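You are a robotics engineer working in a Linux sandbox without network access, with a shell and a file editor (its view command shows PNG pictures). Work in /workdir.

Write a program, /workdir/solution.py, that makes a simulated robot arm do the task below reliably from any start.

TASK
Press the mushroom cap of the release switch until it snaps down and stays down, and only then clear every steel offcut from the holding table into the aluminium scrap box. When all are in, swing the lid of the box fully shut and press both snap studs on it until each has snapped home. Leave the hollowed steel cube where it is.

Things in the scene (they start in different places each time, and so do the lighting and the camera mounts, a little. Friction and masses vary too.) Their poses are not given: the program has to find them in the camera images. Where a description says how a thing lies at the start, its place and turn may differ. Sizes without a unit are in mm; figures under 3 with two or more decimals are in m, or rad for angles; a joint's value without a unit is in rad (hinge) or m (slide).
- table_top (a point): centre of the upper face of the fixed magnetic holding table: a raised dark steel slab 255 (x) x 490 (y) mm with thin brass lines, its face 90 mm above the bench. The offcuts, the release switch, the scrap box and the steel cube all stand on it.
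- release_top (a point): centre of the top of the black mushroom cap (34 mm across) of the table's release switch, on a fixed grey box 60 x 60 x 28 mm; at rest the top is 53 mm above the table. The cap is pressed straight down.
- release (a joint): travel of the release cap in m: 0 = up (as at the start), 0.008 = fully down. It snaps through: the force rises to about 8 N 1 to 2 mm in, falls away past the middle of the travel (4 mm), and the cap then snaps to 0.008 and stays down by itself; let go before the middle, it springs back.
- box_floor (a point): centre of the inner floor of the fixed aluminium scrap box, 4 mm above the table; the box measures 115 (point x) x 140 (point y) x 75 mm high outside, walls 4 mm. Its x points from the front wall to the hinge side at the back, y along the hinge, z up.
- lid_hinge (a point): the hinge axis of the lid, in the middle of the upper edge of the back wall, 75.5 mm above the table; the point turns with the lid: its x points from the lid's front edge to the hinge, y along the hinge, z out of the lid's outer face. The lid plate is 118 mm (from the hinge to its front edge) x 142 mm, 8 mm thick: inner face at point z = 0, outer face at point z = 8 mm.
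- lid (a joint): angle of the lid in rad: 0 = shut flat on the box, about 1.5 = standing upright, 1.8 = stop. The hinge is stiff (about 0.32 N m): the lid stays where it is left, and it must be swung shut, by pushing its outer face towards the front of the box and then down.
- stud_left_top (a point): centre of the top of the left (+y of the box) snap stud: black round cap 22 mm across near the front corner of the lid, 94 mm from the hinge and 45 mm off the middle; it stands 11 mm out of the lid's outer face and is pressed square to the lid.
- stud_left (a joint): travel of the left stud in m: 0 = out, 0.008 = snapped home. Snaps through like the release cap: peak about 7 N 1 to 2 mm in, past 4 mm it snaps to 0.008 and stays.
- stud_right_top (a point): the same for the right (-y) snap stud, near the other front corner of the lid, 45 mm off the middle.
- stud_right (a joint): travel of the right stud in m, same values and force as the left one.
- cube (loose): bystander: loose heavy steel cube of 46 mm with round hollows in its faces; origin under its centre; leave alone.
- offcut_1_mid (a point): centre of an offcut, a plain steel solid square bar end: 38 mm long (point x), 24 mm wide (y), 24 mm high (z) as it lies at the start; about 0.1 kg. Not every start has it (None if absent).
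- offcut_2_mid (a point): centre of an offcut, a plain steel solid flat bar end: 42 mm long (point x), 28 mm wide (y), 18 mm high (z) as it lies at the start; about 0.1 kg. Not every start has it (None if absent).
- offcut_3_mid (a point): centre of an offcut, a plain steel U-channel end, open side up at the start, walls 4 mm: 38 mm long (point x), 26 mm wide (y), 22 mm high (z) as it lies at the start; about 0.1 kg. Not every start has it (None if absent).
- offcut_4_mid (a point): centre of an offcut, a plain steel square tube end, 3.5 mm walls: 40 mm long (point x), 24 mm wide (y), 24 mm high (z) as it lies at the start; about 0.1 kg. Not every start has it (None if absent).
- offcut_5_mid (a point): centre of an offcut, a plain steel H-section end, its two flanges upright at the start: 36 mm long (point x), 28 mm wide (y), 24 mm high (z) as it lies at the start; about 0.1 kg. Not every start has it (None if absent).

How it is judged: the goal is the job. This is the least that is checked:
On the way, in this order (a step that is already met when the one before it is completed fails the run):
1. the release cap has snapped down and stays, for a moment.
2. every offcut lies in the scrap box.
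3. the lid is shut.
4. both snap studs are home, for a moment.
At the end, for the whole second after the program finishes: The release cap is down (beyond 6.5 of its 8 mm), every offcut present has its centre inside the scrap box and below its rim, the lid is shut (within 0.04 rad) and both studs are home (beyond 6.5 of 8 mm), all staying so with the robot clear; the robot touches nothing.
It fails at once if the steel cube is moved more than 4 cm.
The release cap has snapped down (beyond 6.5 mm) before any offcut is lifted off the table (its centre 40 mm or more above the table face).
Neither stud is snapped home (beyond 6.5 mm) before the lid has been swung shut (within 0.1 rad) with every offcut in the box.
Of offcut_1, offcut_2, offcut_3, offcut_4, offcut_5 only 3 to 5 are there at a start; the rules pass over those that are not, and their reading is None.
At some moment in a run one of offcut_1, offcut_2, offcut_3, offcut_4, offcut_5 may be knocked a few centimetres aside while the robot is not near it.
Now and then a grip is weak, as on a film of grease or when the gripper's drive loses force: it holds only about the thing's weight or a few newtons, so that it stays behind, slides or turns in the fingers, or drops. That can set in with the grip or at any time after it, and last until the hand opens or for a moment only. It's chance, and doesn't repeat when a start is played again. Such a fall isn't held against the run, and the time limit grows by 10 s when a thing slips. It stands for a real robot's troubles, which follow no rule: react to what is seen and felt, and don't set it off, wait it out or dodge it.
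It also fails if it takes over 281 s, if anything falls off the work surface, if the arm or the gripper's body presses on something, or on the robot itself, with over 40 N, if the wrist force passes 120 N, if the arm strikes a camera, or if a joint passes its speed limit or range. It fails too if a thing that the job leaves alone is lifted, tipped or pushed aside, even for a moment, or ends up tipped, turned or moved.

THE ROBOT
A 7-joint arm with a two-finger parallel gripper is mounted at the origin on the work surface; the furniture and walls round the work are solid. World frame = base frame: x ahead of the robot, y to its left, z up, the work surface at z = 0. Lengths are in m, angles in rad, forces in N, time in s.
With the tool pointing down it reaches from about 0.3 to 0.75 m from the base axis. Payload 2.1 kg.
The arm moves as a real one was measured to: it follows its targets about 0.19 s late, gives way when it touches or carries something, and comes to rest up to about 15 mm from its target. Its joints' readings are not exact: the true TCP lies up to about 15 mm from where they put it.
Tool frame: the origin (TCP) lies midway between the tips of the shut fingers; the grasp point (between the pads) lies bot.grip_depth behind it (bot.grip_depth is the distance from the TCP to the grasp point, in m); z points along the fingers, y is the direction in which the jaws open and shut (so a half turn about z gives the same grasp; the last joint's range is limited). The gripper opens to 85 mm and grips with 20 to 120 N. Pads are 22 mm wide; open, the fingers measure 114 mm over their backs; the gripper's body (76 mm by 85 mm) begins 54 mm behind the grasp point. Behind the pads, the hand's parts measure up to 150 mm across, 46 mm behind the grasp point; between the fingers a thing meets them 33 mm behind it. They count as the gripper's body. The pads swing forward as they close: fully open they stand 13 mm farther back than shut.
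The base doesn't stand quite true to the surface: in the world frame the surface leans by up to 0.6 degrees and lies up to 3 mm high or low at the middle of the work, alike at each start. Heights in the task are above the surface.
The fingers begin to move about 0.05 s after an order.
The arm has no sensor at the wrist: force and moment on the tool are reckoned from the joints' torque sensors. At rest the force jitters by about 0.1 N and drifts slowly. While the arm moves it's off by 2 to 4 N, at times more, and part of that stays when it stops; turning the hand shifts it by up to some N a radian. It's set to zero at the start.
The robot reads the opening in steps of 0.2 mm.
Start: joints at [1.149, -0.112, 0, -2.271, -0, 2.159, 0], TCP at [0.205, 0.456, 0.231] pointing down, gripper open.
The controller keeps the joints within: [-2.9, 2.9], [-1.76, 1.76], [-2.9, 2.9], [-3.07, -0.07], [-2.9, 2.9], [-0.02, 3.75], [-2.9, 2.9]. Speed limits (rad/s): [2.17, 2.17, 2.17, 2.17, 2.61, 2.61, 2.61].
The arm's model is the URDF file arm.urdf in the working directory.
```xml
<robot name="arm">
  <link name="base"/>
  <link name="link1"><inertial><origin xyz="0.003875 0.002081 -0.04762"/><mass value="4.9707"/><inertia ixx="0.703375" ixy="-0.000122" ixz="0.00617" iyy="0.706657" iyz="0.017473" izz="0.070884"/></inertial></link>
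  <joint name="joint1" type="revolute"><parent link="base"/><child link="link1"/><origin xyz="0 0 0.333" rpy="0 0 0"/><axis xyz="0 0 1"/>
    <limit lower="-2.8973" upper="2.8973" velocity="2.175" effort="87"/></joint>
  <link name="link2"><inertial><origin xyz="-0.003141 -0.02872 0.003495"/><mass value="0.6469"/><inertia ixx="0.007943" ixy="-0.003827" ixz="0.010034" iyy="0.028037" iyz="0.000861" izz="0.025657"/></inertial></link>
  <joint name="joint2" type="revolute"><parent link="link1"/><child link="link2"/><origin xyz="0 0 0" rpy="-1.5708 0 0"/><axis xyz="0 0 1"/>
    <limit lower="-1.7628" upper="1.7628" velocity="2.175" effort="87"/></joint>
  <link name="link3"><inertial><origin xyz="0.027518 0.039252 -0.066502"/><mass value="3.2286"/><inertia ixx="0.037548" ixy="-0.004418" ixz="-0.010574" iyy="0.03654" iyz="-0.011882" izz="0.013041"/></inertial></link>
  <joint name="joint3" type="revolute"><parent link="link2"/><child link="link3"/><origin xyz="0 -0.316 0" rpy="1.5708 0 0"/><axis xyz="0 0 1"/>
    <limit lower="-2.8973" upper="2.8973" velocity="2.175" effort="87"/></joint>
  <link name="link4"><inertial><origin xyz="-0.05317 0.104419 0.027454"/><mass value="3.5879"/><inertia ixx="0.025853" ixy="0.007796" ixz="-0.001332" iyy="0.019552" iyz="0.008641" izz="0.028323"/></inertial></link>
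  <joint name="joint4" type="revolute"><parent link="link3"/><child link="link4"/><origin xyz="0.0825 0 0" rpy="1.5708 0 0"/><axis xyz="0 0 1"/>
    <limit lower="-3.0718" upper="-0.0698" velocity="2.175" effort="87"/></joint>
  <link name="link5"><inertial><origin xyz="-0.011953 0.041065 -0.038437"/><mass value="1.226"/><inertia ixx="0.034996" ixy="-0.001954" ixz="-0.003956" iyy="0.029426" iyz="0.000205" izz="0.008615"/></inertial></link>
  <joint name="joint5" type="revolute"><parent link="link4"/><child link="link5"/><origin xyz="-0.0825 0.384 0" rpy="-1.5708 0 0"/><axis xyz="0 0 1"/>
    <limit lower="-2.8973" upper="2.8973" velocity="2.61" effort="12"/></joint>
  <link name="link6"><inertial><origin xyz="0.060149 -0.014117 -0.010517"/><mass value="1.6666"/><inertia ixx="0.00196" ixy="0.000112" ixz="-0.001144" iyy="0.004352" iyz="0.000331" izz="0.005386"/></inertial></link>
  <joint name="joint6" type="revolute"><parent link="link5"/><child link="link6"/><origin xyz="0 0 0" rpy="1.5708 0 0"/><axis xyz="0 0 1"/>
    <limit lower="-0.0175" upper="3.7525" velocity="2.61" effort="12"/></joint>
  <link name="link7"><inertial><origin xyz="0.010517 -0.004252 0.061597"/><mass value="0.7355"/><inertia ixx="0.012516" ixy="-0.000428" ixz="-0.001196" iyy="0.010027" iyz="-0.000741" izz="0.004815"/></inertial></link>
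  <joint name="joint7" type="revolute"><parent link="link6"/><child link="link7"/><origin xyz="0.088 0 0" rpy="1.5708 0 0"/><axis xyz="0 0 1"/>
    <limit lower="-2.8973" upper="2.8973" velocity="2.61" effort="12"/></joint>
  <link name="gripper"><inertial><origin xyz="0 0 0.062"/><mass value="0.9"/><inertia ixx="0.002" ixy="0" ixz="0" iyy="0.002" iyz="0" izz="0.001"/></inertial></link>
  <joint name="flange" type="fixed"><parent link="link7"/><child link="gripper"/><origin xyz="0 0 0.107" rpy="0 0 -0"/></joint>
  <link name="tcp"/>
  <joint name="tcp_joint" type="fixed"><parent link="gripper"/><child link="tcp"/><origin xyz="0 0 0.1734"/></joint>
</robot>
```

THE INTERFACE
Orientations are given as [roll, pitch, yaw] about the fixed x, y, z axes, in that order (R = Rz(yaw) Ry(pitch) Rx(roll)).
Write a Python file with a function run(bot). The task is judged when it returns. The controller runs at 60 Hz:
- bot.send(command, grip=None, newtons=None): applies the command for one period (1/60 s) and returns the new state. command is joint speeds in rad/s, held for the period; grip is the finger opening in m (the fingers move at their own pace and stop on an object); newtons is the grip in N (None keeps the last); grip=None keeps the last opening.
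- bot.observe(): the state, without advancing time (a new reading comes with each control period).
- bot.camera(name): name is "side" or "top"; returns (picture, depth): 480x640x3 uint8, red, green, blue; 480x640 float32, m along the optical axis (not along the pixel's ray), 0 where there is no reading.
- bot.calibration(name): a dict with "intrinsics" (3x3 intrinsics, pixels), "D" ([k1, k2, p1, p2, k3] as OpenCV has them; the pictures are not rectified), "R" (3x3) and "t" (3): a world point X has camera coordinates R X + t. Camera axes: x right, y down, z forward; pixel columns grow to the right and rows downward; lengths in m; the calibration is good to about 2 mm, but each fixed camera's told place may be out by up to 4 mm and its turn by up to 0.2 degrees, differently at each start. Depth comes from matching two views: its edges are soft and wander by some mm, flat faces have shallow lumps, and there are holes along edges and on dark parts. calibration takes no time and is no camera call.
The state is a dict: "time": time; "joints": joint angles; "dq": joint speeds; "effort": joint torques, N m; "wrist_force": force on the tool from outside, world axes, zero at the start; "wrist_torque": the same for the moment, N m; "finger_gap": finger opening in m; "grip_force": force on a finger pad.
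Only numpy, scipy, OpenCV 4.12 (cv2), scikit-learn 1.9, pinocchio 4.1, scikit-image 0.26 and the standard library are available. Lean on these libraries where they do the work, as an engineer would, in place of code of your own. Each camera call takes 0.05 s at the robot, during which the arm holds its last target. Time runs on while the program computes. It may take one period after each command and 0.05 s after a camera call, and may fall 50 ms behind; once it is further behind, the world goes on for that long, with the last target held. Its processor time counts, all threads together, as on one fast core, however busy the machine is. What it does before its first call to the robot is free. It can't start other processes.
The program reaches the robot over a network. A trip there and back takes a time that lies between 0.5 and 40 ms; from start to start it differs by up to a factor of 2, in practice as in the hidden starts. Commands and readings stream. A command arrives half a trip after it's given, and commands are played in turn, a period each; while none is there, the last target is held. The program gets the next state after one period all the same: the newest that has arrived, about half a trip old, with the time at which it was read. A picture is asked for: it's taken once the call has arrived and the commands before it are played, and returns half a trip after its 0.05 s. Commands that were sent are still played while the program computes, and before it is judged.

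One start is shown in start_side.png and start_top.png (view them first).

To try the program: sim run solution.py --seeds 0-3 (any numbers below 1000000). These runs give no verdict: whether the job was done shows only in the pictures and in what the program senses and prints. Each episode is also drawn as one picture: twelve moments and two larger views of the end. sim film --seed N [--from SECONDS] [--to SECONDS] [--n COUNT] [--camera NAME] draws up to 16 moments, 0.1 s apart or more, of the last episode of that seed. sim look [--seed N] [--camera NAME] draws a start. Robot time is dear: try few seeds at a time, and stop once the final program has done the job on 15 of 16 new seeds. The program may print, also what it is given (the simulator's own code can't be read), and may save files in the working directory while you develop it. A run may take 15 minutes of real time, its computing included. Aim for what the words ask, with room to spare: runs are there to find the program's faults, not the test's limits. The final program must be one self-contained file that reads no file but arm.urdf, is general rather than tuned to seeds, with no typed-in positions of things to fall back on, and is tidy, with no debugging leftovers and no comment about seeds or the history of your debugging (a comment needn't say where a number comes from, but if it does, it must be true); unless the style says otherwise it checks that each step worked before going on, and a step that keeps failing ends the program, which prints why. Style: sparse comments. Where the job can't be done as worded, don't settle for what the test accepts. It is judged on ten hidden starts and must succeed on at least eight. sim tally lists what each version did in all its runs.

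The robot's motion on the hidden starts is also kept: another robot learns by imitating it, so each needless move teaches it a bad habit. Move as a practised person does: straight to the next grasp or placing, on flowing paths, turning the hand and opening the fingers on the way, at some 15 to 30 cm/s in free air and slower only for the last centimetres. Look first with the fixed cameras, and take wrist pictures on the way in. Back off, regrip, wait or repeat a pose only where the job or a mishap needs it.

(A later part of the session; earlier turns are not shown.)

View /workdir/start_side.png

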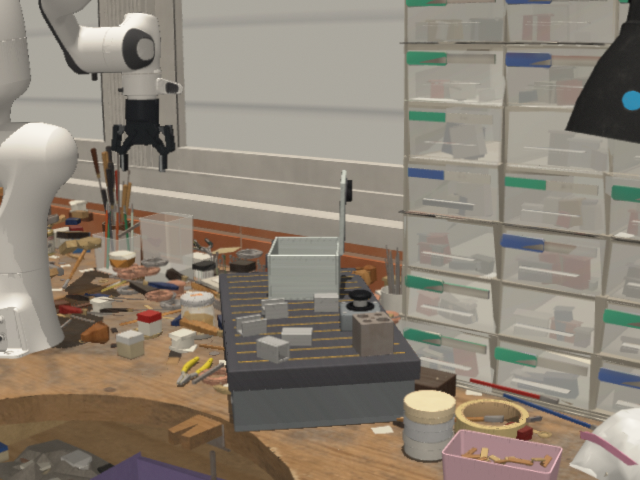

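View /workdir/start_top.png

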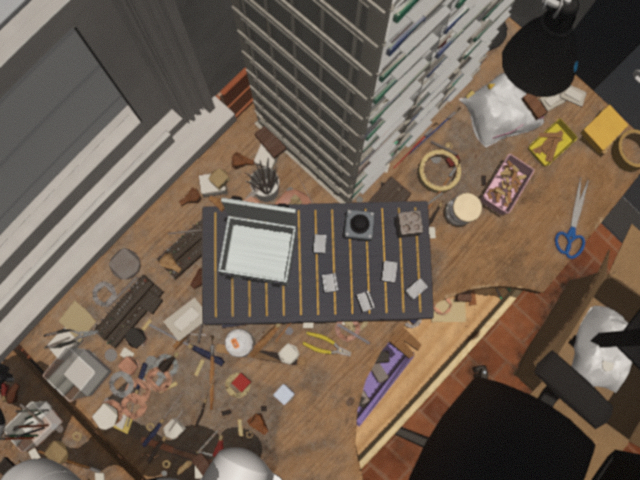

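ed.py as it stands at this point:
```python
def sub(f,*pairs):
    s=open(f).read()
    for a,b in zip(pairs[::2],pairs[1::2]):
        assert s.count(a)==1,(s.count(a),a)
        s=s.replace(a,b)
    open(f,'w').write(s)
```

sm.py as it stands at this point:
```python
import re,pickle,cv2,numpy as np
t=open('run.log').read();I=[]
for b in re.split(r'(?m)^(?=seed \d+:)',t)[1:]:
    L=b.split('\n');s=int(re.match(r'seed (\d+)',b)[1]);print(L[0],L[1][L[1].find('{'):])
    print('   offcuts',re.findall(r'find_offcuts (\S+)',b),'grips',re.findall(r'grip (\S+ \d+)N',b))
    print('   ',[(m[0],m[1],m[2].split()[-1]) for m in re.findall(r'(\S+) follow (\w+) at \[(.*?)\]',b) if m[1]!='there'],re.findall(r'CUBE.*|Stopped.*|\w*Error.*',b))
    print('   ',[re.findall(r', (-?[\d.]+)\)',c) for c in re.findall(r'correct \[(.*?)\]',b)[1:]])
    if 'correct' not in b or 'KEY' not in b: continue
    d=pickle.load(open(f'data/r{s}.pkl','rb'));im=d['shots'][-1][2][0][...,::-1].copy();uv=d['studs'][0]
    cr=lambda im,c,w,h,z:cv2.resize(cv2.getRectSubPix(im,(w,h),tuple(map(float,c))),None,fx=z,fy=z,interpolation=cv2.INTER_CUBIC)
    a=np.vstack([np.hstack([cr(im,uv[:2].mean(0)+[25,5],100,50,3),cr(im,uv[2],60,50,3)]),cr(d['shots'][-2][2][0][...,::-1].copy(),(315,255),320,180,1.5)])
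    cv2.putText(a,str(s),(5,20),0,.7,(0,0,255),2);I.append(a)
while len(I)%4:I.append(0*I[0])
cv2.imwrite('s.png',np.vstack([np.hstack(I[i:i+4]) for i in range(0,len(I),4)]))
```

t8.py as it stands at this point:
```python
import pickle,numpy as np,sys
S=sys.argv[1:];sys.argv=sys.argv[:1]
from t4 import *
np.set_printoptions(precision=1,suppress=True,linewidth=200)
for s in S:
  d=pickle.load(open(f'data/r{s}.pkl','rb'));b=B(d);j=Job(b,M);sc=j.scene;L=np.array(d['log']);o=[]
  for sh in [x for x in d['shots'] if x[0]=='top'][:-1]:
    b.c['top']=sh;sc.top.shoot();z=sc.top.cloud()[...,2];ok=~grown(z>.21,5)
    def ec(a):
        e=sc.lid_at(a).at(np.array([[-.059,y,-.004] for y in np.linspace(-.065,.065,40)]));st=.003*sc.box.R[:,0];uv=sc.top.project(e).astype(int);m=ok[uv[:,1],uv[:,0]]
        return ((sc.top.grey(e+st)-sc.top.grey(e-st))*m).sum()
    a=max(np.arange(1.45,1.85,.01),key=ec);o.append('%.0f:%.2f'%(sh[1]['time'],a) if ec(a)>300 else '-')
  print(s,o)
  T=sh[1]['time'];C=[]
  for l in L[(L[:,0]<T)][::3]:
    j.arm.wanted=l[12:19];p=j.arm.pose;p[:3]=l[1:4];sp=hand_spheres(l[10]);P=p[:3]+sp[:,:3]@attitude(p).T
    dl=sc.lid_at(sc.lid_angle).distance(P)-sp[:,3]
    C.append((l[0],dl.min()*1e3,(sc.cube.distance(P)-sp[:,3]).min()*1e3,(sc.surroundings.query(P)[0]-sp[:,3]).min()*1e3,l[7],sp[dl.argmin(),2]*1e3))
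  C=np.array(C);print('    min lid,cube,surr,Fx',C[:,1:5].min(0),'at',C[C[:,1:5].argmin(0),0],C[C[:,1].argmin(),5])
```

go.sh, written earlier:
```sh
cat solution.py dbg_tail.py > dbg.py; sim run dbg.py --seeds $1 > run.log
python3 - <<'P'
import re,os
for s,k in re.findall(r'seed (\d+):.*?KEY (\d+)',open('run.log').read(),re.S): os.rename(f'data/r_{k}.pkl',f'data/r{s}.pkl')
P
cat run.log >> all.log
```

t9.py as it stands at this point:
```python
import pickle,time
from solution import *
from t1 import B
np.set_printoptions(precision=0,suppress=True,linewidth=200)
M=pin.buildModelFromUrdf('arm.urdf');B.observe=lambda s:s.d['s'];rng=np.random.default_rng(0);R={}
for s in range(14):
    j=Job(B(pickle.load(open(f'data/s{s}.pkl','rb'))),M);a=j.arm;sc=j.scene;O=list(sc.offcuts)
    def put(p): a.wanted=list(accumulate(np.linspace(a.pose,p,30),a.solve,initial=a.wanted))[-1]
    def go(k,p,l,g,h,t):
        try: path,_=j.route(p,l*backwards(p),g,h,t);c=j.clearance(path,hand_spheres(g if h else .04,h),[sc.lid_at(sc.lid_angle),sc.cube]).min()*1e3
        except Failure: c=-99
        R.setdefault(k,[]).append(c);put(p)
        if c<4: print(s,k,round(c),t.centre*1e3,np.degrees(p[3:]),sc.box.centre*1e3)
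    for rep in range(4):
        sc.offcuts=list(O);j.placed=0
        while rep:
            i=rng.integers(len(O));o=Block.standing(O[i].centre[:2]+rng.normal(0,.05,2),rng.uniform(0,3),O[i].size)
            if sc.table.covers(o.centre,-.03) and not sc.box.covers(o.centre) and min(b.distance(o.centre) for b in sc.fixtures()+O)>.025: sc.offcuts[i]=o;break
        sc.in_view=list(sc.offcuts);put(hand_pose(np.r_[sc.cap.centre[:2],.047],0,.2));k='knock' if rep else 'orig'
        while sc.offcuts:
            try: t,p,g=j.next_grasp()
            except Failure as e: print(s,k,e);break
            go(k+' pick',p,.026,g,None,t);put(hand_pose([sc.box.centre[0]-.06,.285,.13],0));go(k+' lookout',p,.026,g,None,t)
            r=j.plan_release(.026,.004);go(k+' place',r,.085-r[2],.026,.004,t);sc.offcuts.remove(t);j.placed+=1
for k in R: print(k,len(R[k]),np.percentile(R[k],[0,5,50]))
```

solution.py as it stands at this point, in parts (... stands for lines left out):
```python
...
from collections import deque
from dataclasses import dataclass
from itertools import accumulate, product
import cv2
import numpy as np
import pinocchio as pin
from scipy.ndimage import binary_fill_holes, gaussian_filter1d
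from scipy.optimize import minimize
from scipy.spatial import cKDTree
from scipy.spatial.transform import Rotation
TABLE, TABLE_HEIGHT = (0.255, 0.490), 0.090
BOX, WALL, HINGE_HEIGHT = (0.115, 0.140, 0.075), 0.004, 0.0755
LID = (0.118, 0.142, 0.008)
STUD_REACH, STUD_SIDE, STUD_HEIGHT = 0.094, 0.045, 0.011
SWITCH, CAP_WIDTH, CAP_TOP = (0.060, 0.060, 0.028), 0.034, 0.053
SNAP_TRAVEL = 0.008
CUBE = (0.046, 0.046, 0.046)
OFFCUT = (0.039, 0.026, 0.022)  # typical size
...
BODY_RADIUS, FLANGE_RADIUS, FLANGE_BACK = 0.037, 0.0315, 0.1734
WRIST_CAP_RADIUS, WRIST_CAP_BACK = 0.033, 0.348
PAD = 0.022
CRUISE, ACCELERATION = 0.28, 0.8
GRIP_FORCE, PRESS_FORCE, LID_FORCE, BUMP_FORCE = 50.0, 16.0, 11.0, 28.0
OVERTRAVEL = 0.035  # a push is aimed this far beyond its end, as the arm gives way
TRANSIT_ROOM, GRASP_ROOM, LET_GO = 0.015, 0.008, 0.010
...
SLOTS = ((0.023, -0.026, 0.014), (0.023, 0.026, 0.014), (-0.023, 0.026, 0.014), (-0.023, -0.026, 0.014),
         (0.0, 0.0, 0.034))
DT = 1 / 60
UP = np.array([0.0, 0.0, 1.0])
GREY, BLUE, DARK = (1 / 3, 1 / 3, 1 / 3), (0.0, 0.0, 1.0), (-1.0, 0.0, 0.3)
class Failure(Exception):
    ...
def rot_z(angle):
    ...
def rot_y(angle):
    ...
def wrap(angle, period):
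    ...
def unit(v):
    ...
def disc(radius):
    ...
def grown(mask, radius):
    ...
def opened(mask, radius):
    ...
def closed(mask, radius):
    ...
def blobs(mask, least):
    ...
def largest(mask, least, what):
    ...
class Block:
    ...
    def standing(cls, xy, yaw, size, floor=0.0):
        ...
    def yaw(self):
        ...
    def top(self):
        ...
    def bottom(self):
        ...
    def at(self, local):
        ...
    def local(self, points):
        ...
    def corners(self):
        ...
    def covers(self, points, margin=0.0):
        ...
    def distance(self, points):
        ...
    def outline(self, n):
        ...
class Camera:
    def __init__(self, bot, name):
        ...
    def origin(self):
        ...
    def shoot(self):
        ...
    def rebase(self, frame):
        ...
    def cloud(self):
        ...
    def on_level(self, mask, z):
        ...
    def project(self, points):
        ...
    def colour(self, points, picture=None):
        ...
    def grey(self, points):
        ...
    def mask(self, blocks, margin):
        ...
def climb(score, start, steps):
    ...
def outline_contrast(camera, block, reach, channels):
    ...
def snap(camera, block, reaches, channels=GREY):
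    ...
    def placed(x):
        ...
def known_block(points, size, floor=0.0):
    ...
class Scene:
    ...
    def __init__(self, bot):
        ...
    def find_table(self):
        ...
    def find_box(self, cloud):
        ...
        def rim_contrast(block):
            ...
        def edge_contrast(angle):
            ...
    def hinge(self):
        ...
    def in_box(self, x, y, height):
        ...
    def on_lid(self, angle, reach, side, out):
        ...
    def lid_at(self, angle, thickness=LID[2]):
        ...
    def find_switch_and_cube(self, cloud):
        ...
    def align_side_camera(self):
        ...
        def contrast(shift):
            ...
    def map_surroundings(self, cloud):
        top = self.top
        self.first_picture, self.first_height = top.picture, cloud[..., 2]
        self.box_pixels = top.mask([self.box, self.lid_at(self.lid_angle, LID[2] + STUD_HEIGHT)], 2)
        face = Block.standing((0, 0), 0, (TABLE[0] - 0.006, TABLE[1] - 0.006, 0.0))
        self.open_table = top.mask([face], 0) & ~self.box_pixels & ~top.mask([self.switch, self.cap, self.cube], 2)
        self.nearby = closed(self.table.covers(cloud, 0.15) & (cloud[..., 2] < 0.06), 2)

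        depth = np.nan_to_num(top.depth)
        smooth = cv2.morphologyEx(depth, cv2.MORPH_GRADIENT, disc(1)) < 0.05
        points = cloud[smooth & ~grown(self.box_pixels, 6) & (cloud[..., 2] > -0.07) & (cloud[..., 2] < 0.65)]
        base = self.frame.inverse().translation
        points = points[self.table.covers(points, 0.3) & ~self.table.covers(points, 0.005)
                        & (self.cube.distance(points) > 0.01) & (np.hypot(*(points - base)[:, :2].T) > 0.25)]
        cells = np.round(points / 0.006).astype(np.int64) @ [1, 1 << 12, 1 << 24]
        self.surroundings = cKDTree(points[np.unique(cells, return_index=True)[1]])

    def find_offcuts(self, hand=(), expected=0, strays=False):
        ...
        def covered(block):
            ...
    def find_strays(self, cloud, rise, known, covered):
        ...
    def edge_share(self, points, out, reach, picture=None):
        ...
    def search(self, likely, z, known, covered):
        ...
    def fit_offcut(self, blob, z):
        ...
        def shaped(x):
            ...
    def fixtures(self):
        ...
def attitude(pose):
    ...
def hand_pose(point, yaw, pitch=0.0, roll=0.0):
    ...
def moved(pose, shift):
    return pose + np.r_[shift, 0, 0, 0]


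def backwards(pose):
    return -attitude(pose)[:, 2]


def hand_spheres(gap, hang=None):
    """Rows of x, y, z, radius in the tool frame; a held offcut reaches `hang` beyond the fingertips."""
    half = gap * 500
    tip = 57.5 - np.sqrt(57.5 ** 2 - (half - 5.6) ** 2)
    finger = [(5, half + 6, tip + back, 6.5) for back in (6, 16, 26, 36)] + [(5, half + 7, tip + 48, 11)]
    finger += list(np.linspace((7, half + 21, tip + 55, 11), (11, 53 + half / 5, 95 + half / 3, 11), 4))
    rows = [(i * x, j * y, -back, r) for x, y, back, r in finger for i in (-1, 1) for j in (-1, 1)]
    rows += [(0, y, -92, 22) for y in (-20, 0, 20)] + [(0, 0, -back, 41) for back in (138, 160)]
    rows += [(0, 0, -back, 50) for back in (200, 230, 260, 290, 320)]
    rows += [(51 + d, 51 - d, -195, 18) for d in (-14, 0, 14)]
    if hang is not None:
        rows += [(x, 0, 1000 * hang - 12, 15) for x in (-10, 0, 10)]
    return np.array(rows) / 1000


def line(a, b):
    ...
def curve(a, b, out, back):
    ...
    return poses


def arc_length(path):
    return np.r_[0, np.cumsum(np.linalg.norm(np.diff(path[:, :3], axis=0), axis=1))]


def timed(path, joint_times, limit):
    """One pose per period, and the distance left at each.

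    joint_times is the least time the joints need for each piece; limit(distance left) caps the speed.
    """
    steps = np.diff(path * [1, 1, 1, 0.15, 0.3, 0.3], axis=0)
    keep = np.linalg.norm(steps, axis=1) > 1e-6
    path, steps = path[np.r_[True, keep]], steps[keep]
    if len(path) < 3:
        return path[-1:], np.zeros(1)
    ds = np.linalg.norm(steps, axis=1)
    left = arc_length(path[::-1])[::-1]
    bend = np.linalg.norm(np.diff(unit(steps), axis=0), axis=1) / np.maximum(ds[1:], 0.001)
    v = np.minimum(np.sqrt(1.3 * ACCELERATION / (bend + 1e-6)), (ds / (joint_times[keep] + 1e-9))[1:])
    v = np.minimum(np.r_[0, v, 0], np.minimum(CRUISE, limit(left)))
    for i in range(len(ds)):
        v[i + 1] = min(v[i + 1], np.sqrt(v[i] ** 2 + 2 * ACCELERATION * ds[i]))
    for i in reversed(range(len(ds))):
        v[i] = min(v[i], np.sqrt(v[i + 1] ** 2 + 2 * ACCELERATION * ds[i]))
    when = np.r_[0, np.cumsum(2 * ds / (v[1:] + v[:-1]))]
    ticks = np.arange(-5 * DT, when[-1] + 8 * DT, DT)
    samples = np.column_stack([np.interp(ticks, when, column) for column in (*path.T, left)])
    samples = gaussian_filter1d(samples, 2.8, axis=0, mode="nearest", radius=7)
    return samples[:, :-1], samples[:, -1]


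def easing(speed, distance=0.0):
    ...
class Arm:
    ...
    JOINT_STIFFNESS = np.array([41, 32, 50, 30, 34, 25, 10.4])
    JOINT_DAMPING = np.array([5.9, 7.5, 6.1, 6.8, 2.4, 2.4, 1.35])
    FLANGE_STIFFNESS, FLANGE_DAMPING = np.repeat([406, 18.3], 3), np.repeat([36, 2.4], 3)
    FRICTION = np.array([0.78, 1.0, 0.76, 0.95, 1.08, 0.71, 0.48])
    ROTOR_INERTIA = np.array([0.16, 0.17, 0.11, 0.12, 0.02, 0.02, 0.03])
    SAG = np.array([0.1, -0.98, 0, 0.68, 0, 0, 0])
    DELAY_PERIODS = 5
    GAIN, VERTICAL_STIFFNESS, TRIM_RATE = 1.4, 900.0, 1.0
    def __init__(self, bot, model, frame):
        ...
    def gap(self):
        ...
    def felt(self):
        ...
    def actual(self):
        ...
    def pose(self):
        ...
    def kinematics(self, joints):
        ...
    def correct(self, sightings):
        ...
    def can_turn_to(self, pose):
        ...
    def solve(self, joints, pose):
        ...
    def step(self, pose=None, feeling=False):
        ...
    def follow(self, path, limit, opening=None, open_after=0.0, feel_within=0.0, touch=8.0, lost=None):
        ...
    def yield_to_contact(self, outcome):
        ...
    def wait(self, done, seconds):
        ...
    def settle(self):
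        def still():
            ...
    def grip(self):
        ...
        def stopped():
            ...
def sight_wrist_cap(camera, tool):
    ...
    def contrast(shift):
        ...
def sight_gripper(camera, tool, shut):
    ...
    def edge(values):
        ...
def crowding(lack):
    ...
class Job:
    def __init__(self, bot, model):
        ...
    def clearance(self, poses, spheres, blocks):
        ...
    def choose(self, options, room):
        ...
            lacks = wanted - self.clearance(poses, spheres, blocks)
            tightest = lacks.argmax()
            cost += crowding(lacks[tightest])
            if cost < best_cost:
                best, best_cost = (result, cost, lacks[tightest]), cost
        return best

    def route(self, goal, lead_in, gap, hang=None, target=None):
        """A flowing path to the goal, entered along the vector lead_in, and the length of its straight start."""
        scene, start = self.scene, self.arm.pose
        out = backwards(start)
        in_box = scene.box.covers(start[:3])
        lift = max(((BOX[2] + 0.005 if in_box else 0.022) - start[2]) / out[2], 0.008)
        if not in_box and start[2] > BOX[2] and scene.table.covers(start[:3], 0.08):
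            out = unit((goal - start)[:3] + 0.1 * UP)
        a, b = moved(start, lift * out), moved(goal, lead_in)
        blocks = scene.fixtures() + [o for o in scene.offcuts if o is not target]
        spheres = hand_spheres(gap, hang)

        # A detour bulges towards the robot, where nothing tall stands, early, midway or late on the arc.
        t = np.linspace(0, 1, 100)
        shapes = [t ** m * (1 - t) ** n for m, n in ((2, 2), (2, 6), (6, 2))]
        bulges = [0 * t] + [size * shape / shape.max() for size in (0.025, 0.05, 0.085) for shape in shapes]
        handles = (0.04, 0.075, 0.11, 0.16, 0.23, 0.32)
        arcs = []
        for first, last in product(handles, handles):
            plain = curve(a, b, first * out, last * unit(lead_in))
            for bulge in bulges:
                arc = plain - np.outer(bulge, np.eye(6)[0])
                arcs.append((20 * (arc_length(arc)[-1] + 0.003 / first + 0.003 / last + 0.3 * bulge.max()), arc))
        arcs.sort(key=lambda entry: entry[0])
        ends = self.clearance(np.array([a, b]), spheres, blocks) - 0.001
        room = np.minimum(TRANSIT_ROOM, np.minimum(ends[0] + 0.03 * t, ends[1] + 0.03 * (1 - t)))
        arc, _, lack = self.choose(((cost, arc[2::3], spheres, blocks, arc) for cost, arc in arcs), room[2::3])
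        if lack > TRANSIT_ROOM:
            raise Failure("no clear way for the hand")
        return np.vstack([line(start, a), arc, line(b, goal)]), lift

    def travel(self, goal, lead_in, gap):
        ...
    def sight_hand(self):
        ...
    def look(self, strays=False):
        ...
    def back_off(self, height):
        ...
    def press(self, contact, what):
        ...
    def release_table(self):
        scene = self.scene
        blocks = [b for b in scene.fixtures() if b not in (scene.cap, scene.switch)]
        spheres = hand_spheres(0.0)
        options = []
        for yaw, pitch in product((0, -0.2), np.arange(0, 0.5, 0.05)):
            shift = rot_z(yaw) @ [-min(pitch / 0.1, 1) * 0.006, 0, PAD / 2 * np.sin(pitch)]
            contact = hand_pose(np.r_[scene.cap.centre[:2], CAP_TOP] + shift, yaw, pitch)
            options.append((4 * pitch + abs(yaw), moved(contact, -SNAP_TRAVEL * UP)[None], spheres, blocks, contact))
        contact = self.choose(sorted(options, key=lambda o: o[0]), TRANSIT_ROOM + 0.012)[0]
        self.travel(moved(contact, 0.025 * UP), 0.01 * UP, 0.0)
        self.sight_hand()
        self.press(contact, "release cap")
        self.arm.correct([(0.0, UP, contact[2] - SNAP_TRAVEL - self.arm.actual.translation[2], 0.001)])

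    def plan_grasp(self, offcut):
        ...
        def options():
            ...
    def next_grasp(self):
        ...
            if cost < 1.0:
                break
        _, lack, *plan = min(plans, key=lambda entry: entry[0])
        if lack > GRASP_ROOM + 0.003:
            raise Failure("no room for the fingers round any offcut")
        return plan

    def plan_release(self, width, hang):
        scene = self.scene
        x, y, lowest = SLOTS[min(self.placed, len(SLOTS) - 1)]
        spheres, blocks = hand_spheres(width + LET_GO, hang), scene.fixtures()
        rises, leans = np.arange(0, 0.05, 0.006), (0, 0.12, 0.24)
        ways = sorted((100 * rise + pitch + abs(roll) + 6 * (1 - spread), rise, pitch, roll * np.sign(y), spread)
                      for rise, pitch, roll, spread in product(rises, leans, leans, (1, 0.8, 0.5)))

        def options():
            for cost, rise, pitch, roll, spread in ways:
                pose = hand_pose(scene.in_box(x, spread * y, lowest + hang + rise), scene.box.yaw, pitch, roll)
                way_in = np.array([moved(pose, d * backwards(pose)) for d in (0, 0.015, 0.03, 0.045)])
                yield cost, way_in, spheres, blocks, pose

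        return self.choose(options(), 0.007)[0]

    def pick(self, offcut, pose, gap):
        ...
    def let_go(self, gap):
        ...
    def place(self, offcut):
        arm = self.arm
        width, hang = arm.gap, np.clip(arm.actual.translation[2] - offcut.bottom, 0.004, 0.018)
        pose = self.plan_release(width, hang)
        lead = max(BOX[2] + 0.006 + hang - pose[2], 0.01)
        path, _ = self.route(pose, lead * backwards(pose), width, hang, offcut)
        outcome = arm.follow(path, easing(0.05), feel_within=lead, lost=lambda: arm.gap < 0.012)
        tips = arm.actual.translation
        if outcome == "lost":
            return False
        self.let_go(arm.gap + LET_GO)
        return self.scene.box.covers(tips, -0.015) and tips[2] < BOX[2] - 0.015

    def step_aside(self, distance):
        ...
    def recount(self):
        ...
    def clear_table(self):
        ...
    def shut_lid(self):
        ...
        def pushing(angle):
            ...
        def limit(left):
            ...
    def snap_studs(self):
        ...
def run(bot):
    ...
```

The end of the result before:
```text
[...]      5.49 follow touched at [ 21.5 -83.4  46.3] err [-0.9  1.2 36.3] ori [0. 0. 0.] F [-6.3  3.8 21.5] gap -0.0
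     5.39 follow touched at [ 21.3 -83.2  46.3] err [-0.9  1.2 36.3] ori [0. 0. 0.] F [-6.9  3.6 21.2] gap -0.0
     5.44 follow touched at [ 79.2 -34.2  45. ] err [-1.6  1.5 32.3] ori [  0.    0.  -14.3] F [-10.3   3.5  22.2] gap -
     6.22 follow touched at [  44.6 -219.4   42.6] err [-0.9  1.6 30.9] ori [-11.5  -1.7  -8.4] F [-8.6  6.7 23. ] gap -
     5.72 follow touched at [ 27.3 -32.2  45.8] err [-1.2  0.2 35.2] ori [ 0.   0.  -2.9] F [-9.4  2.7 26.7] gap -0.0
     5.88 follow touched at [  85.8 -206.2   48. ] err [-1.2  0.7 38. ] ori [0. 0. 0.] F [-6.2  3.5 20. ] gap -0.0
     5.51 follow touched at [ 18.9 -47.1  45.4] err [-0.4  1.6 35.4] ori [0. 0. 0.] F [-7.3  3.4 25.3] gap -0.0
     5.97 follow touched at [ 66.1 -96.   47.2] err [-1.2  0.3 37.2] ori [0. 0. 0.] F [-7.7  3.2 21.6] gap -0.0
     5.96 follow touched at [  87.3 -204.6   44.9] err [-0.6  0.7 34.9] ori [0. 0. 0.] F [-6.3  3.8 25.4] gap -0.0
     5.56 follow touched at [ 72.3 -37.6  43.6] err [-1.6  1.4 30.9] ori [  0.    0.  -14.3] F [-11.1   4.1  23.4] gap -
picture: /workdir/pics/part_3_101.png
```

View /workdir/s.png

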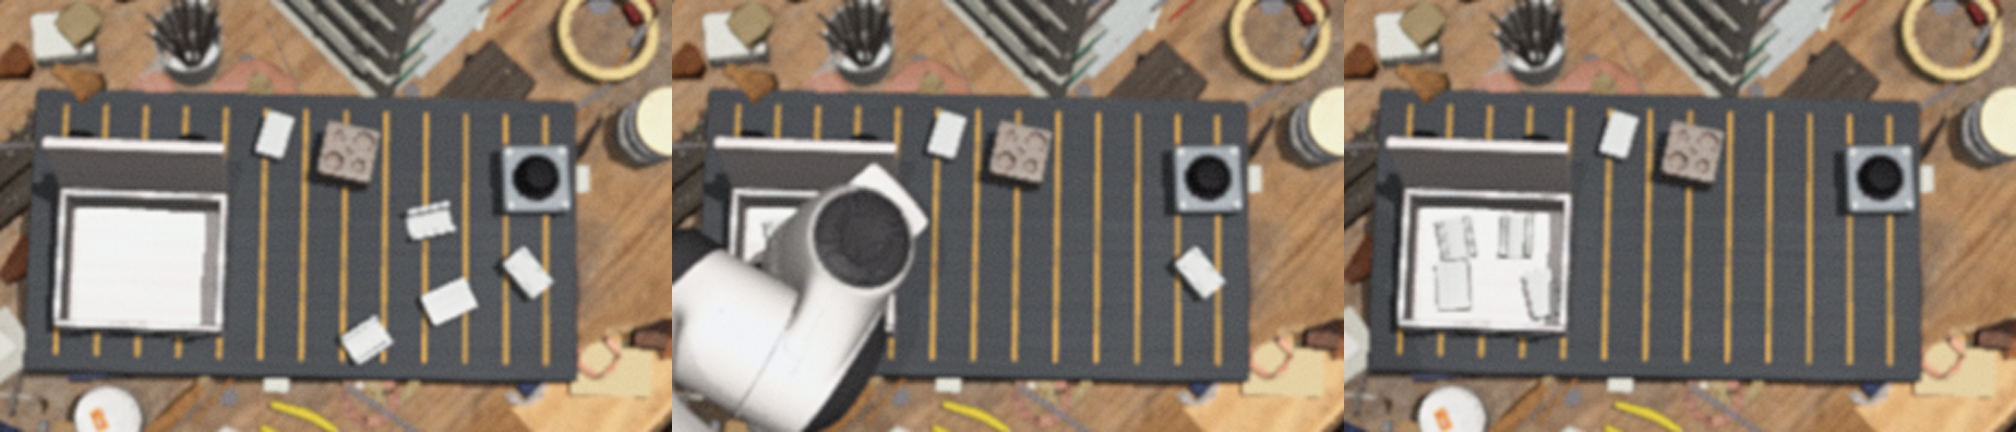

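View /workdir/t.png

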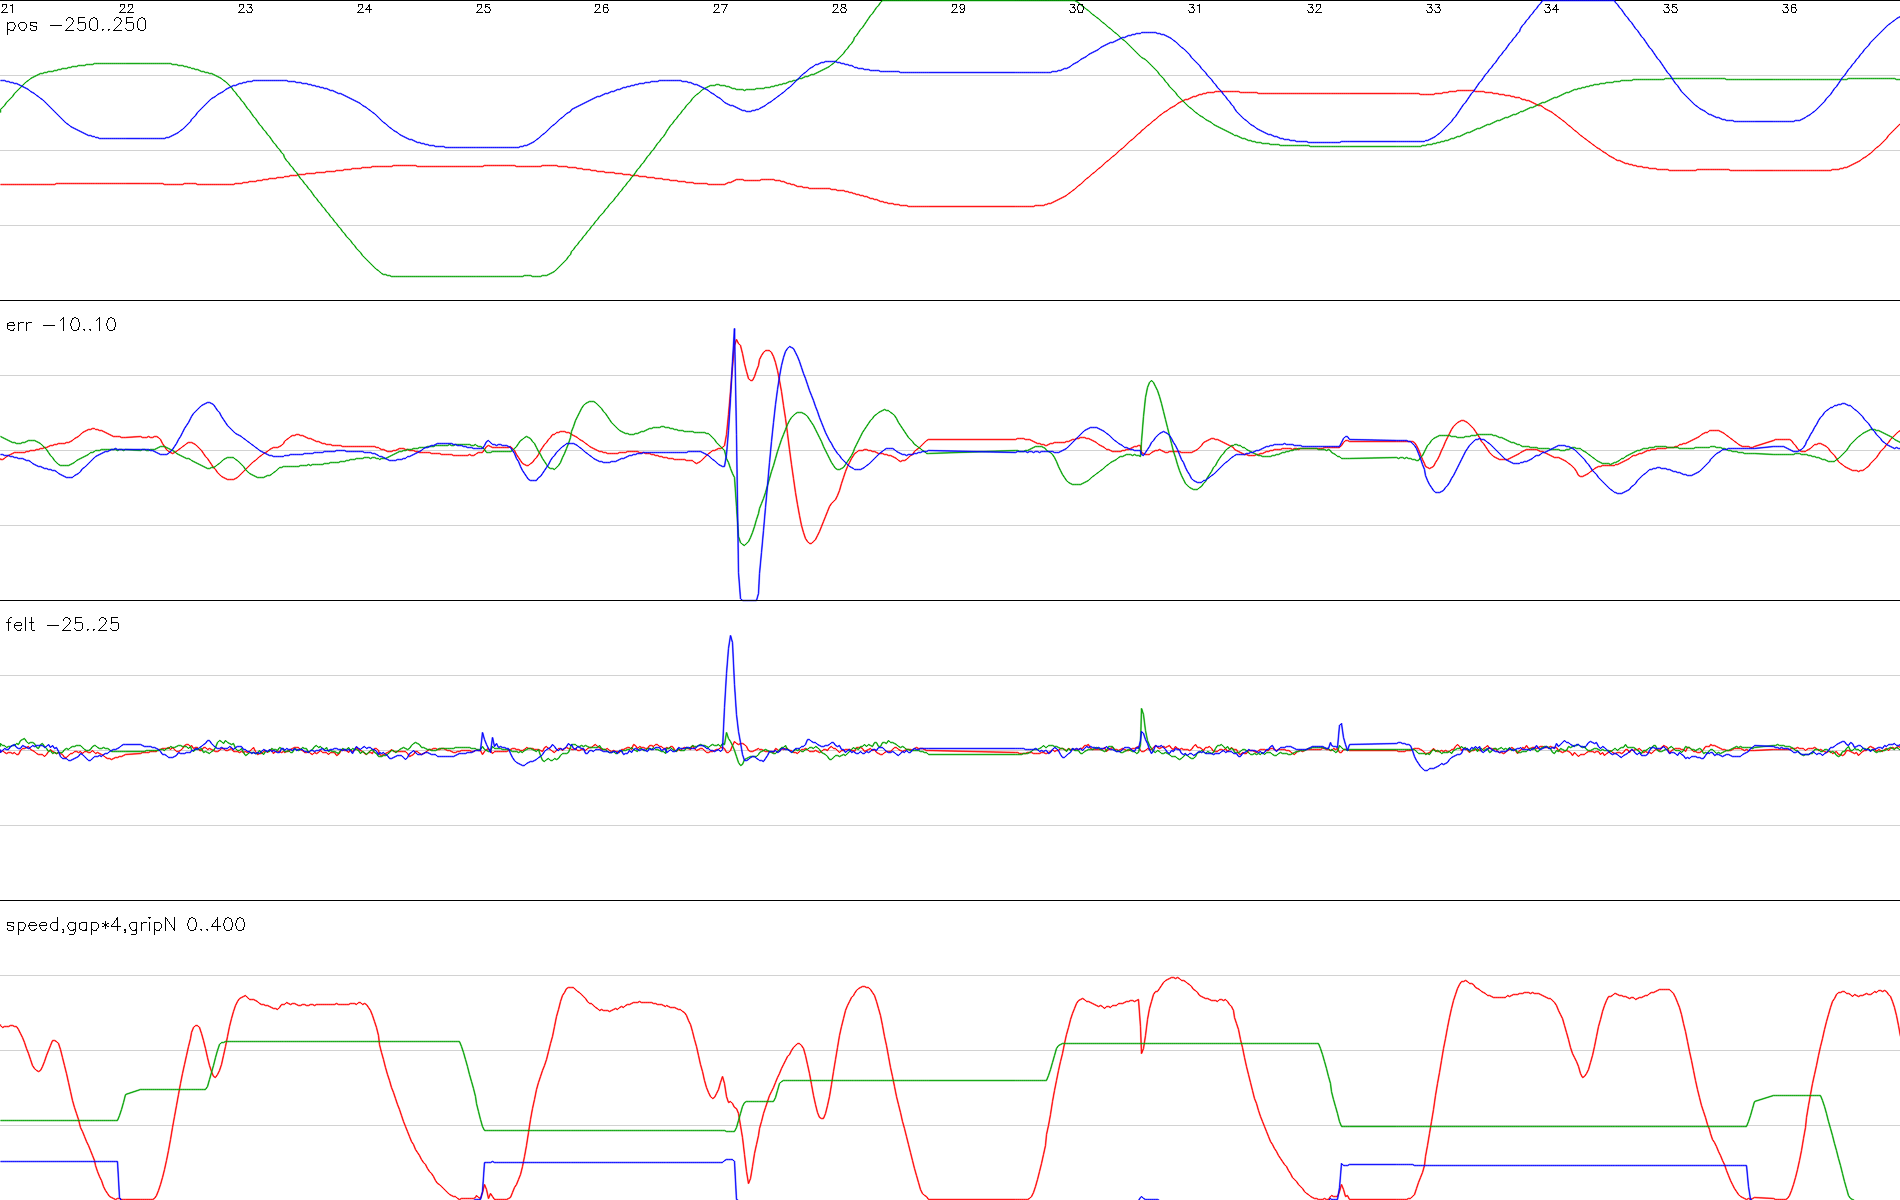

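```bash
cd /workdir; python3 - <<'E'
from ed import sub
def cut(a,b,new):
    s=open('solution.py').read();i=s.index(a);j=s.index(b,i);open('solution.py','w').write(s[:i]+new+s[j:])
cut('        # A detour bulges','        if lack > TRANSIT_ROOM','''        t = np.linspace(0, 1, 100)[2::3]
        ends = self.clearance(np.array([a, b]), spheres, blocks) - 0.001
        room = np.minimum(TRANSIT_ROOM, np.minimum(ends[0] + 0.03 * t, ends[1] + 0.03 * (1 - t)))
        # Detours lead towards the robot if that will do, else upwards or away from the box.
        best = []
        for detour in ([-1, 0, 0], UP, [-0.8, -0.6 * np.sign(scene.box.centre[1]), 0]):
            options = ((cost, arc[2::3], spheres, blocks, arc) for cost, arc in arcs(a, b, out, unit(lead_in), detour))
            best.append(self.choose(options, room))
            arc, _, lack = min(best, key=lambda entry: entry[1])
            if lack < 0.005:
                break
''')
sub('solution.py','def timed(','''def arcs(a, b, out, back, detour):
    """(cost, arc) for arcs of many heights, plain or bulging early, midway or late; short and round ones first."""
    t = np.linspace(0, 1, 100)
    shapes = [t ** m * (1 - t) ** n for m, n in ((2, 2), (2, 6), (6, 2))]
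    bulges = [0 * t] + [size * shape / shape.max() for size in (0.025, 0.05, 0.09) for shape in shapes]
    found = []
    for first, last in product((0.04, 0.075, 0.11, 0.16, 0.23, 0.32), repeat=2):
        plain = curve(a, b, first * out, last * back)
        for bulge in bulges:
            arc = plain + np.outer(bulge, [*detour, 0, 0, 0])
            found.append((20 * (arc_length(arc)[-1] + 0.003 / first + 0.003 / last + 0.3 * bulge.max()), arc))
    return sorted(found, key=lambda entry: entry[0])


def timed(''',
'def hand_spheres(gap, hang=None):\n    """Rows of x, y, z, radius in the tool frame; a held offcut reaches `hang` beyond the fingertips."""','def hand_spheres(gap, load=None):\n    """Rows of x, y, z, radius in the tool frame; load is x and z of the middle of a held offcut\'s underside."""',
'''    if hang is not None:
        rows += [(x, 0, 1000 * hang - 12, 15) for x in (-10, 0, 10)]''','''    if load is not None:
        rows += [(1000 * load[0] + x, 0, 1000 * load[1] - 12, 15) for x in (-9, 0, 9)]''','gap, hang=None, target','gap, load=None, target','hand_spheres(gap, hang)','hand_spheres(gap, load)',
'def plan_release(self, width, hang):','def plan_release(self, width, load):','LET_GO, hang)','LET_GO, load)',
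'pose = hand_pose(scene.in_box(x, spread * y, lowest + hang + rise), scene','tips = scene.in_box(x - load[0], spread * y, lowest + load[1] + rise)\n                pose = hand_pose(tips, scene',
'''        width, hang = arm.gap, np.clip(arm.actual.translation[2] - offcut.bottom, 0.004, 0.018)
        pose = self.plan_release(width, hang)
        lead = max(BOX[2] + 0.006 + hang - pose[2], 0.01)
''','''        tool, width = arm.actual, arm.gap
        load = tool.actInv(offcut.centre)[0], np.clip(tool.translation[2] - offcut.bottom, 0.004, 0.018)
        pose = self.plan_release(width, load)
        lead = max(BOX[2] + 0.006 + load[1] - pose[2], 0.01)
''','width, hang, offcut','width, load, offcut','* 0.006, 0, PAD / 2 * np.sin(pitch)]','* 0.006, 0, 0]',
'''        points = points[self.table.covers(points, 0.3) & ~self.table.covers(points, 0.005)
                        & (self.cube.distance(points) > 0.01) & (np.hypot(*(points - base)[:, :2].T) > 0.25)]
''','''        on_table = self.table.covers(points, 0.005) | self.table.covers(points, 0.02) & (points[:, 2] < 0.06)
        points = points[self.table.covers(points, 0.3) & ~on_table & (np.hypot(*(points - base)[:, :2].T) > 0.25)]
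''')
sub('t9.py',"range(14):","[*range(14),*range(100,108)]:","j=Job(B(pickle.load(open(f'data/s{s}.pkl','rb'))),M)","j=Job(B(pickle.load(open(f'data/s{s}.pkl','rb'))) if s<99 else __import__('t4').B(pickle.load(open(f'data/r{s}.pkl','rb'))),M)","release(.026,.004)","release(.026,(0,.004))",".026,.004,t",".026,(0,.004),t")
E
awk 'length>120' solution.py; OMP_NUM_THREADS=1 python3 t9.py && bash go.sh 200-207 && python3 sm.py && python3 t8.py $(seq 200 207)
```

View /workdir/s.png

```text
orig pick 86 [ 5.  6. 13.]
orig lookout 86 [ 8. 13. 54.]
orig place 86 [ 5.  6. 12.]
knock pick 258 [ 5.  6. 13.]
knock lookout 258 [ 7. 13. 50.]
knock place 258 [ 5.  6. 12.]
seed 200: ran (24.22 s, 0.53 s of it while the program computed) {'wrist_N': 21.44, 'joint_speed': 0.55}
   offcuts ['2/2', '1/2', '1/1', '0/0'] grips ['23.0 50', '27.0 50']
    [('5.63', 'touched', '44.8'), ('18.78', 'touched', '84.1'), ('20.32', 'touched', '87.2'), ('22.02', 'touched', '86.9')] ['CUBE [ 0.2 -0. ] 0.1']
    [['0.8', '5.0', '-2.6', '-3.3', '-1.4'], ['0.2'], ['-0.9', '-0.7', '0.1', '0.1', '-1.2']]
seed 201: ran (29.91 s, 0.77 s of it while the program computed) {'wrist_N': 21.65, 'joint_speed': 0.55}
   offcuts ['3/3', '1/3', '2/2', '1/1', '0/0'] grips ['23.0 52', '26.6 52', '26.8 52']
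    [('5.59', 'touched', '45.7'), ('24.52', 'touched', '85.5'), ('26.00', 'touched', '88.6'), ('27.65', 'touched', '88.3')] ['CUBE [ 0.1 -0.1] -0.2']
    [['1.0', '-0.2', '-1.4', '-0.3', '-1.2'], ['-0.7'], ['0.4', '-0.5', '-0.6', '-1.0', '-0.4']]
seed 202: ran (40.28 s, 0.68 s of it while the program computed) {'wrist_N': 22.48, 'joint_speed': 0.56}
   offcuts ['5/5', '3/5', '4/4', '3/3', '2/2', '1/1', '0/0'] grips ['22.9 53', '22.9 50', '26.6 51', '27.0 51', '24.8 52']
    [('5.51', 'touched', '43.4'), ('19.55', 'touched', '31.1'), ('34.72', 'touched', '83.5'), ('36.28', 'touched', '86.4'), ('38.02', 'touched', '86.4')] ['CUBE [0.1 0. ] -0.1']
    [['1.2', '0.9', '-0.1', '-0.5', '-2.7'], ['1.6'], ['1.0', '-0.4', '0.3', '-0.7', '-1.3']]
seed 203: ran (30.57 s, 0.65 s of it while the program computed) {'wrist_N': 23.07, 'joint_speed': 0.56}
   offcuts ['3/3', '2/3', '2/2', '1/1', '0/0'] grips ['25.0 51', '26.6 51', '23.9 47']
    [('5.40', 'touched', '46.6'), ('25.12', 'touched', '84.2'), ('26.66', 'touched', '86.6'), ('28.36', 'touched', '87.')] ['CUBE [-0.  -0.1] 0.1']
    [['-0.6', '-2.9', '-2.9', '-4.0', '0.1'], ['-1.6'], ['1.5', '-0.1', '0.1', '2.2', '0.5']]
seed 204: ran (35.3 s, 0.47 s of it while the program computed) {'wrist_N': 22.9, 'joint_speed': 0.55}
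   offcuts ['4/4', '3/4', '3/3', '2/2', '1/1', '0/0'] grips ['26.8 51', '22.9 53', '27.0 51', '25.0 51']
    [('5.33', 'touched', '45.3'), ('29.99', 'touched', '85.6'), ('31.46', 'touched', '88.6'), ('33.09', 'touched', '88.6')] ['CUBE [ 0.1 -0.1] 0.1']
    [['2.0', '-0.0', '3.0', '3.6', '-3.1'], ['-0.3'], ['-0.4', '-1.2', '-0.2', '-2.2', '-0.5']]
seed 205: ran (29.67 s, 0.48 s of it while the program computed) {'wrist_N': 21.78, 'joint_speed': 0.49}
   offcuts ['3/3', '1/3', '2/2', '1/1', '0/0'] grips ['24.8 52', '26.8 50', '23.8 47']
    [('5.34', 'touched', '45.7'), ('24.23', 'touched', '84.4'), ('25.76', 'touched', '87.3'), ('27.46', 'touched', '87.2')] ['CUBE [0.1 0. ] -0.2']
    [['0.9', '2.6', '-1.2', '-0.2', '-1.7'], ['-0.7'], ['0.5', '-0.9', '-0.9', '-0.5', '-0.6']]
seed 206: ran (39.73 s, 0.48 s of it while the program computed) {'wrist_N': 21.25, 'joint_speed': 0.56}
   offcuts ['5/5', '2/5', '4/4', '3/3', '2/2', '1/1', '0/0'] grips ['27.0 52', '22.9 50', '22.9 51', '24.8 50', '26.6 52']
    [('5.50', 'touched', '43.1'), ('34.37', 'touched', '84.7'), ('35.85', 'touched', '87.8'), ('37.53', 'touched', '87.2')] ['CUBE [0. 0.] -0.0']
    [['0.9', '3.6', '-2.0', '-1.3', '-1.2'], ['1.9'], ['0.2', '-0.2', '-0.5', '1.4', '-1.7']]
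seed 207: ran (35.03 s, 0.63 s of it while the program computed) {'wrist_N': 21.35, 'joint_speed': 0.59}
   offcuts ['4/4', '2/4', '3/3', '2/2', '1/1', '0/0'] grips ['27.0 49', '23.0 50', '26.6 53', '23.9 48']
    [('5.32', 'touched', '45.7'), ('29.61', 'touched', '84.2'), ('31.12', 'touched', '86.9'), ('32.83', 'touched', '86.5')] ['CUBE [-0.  -0.1] 0.2']
    [['-1.1', '5.5', '-4.9', '-5.0', '-0.8'], ['-0.7'], ['1.3', '0.7', '-0.3', '0.6', '0.2']]
200 ['0:1.71', '4:1.71', '6:1.71', '10:1.71', '15:1.71']
    min lid,cube,surr,Fx [15.5 52.8 28.5 -7.6] at [10.3  6.3  4.2  5.6] -195.0
201 ['0:1.64', '4:1.64', '6:1.64', '11:1.64', '15:1.64', '21:1.64']
    min lid,cube,surr,Fx [11.3 10.7 26.  -7.9] at [15.1 17.8  3.8  5.6] -195.0
202 ['0:1.64', '4:1.64', '6:1.64', '10:1.83', '15:1.64', '20:1.64', '25:1.64', '31:1.84']
    min lid,cube,surr,Fx [10.8 13.2 35.5 -5. ] at [14.6  7.3  3.9  5.6] -195.0
203 ['0:1.66', '4:1.66', '5:1.66', '11:1.80', '16:1.66', '21:1.66']
    min lid,cube,surr,Fx [ 11.3   7.7  37.6 -10. ] at [21.3 18.5  4.   5.4] -195.0
204 ['0:1.73', '4:1.74', '5:1.74', '10:1.74', '15:1.73', '20:1.74', '26:1.73']
    min lid,cube,surr,Fx [15.2 24.9 30.8 -7.7] at [ 9.6 12.2  4.2  5.4] -195.0
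205 ['0:1.53', '4:1.52', '5:1.52', '10:1.79', '15:1.78', '21:1.78']
    min lid,cube,surr,Fx [ 6.4 10.  22.6 -7.3] at [10.3 17.8  3.7  5.3] -138.0
206 ['0:1.72', '4:1.72', '6:1.72', '10:1.72', '15:1.72', '20:1.72', '25:1.72', '31:1.72']
    min lid,cube,surr,Fx [15.3 42.3 14.4 -4.9] at [10.   7.5 16.8  5.6] -195.0
207 ['0:1.66', '4:1.66', '5:1.67', '10:1.68', '16:1.66', '21:1.66', '26:1.66']
    min lid,cube,surr,Fx [11.7 31.7 42.7 -3.8] at [21.2 12.9  3.8  5.4] -195.0
```

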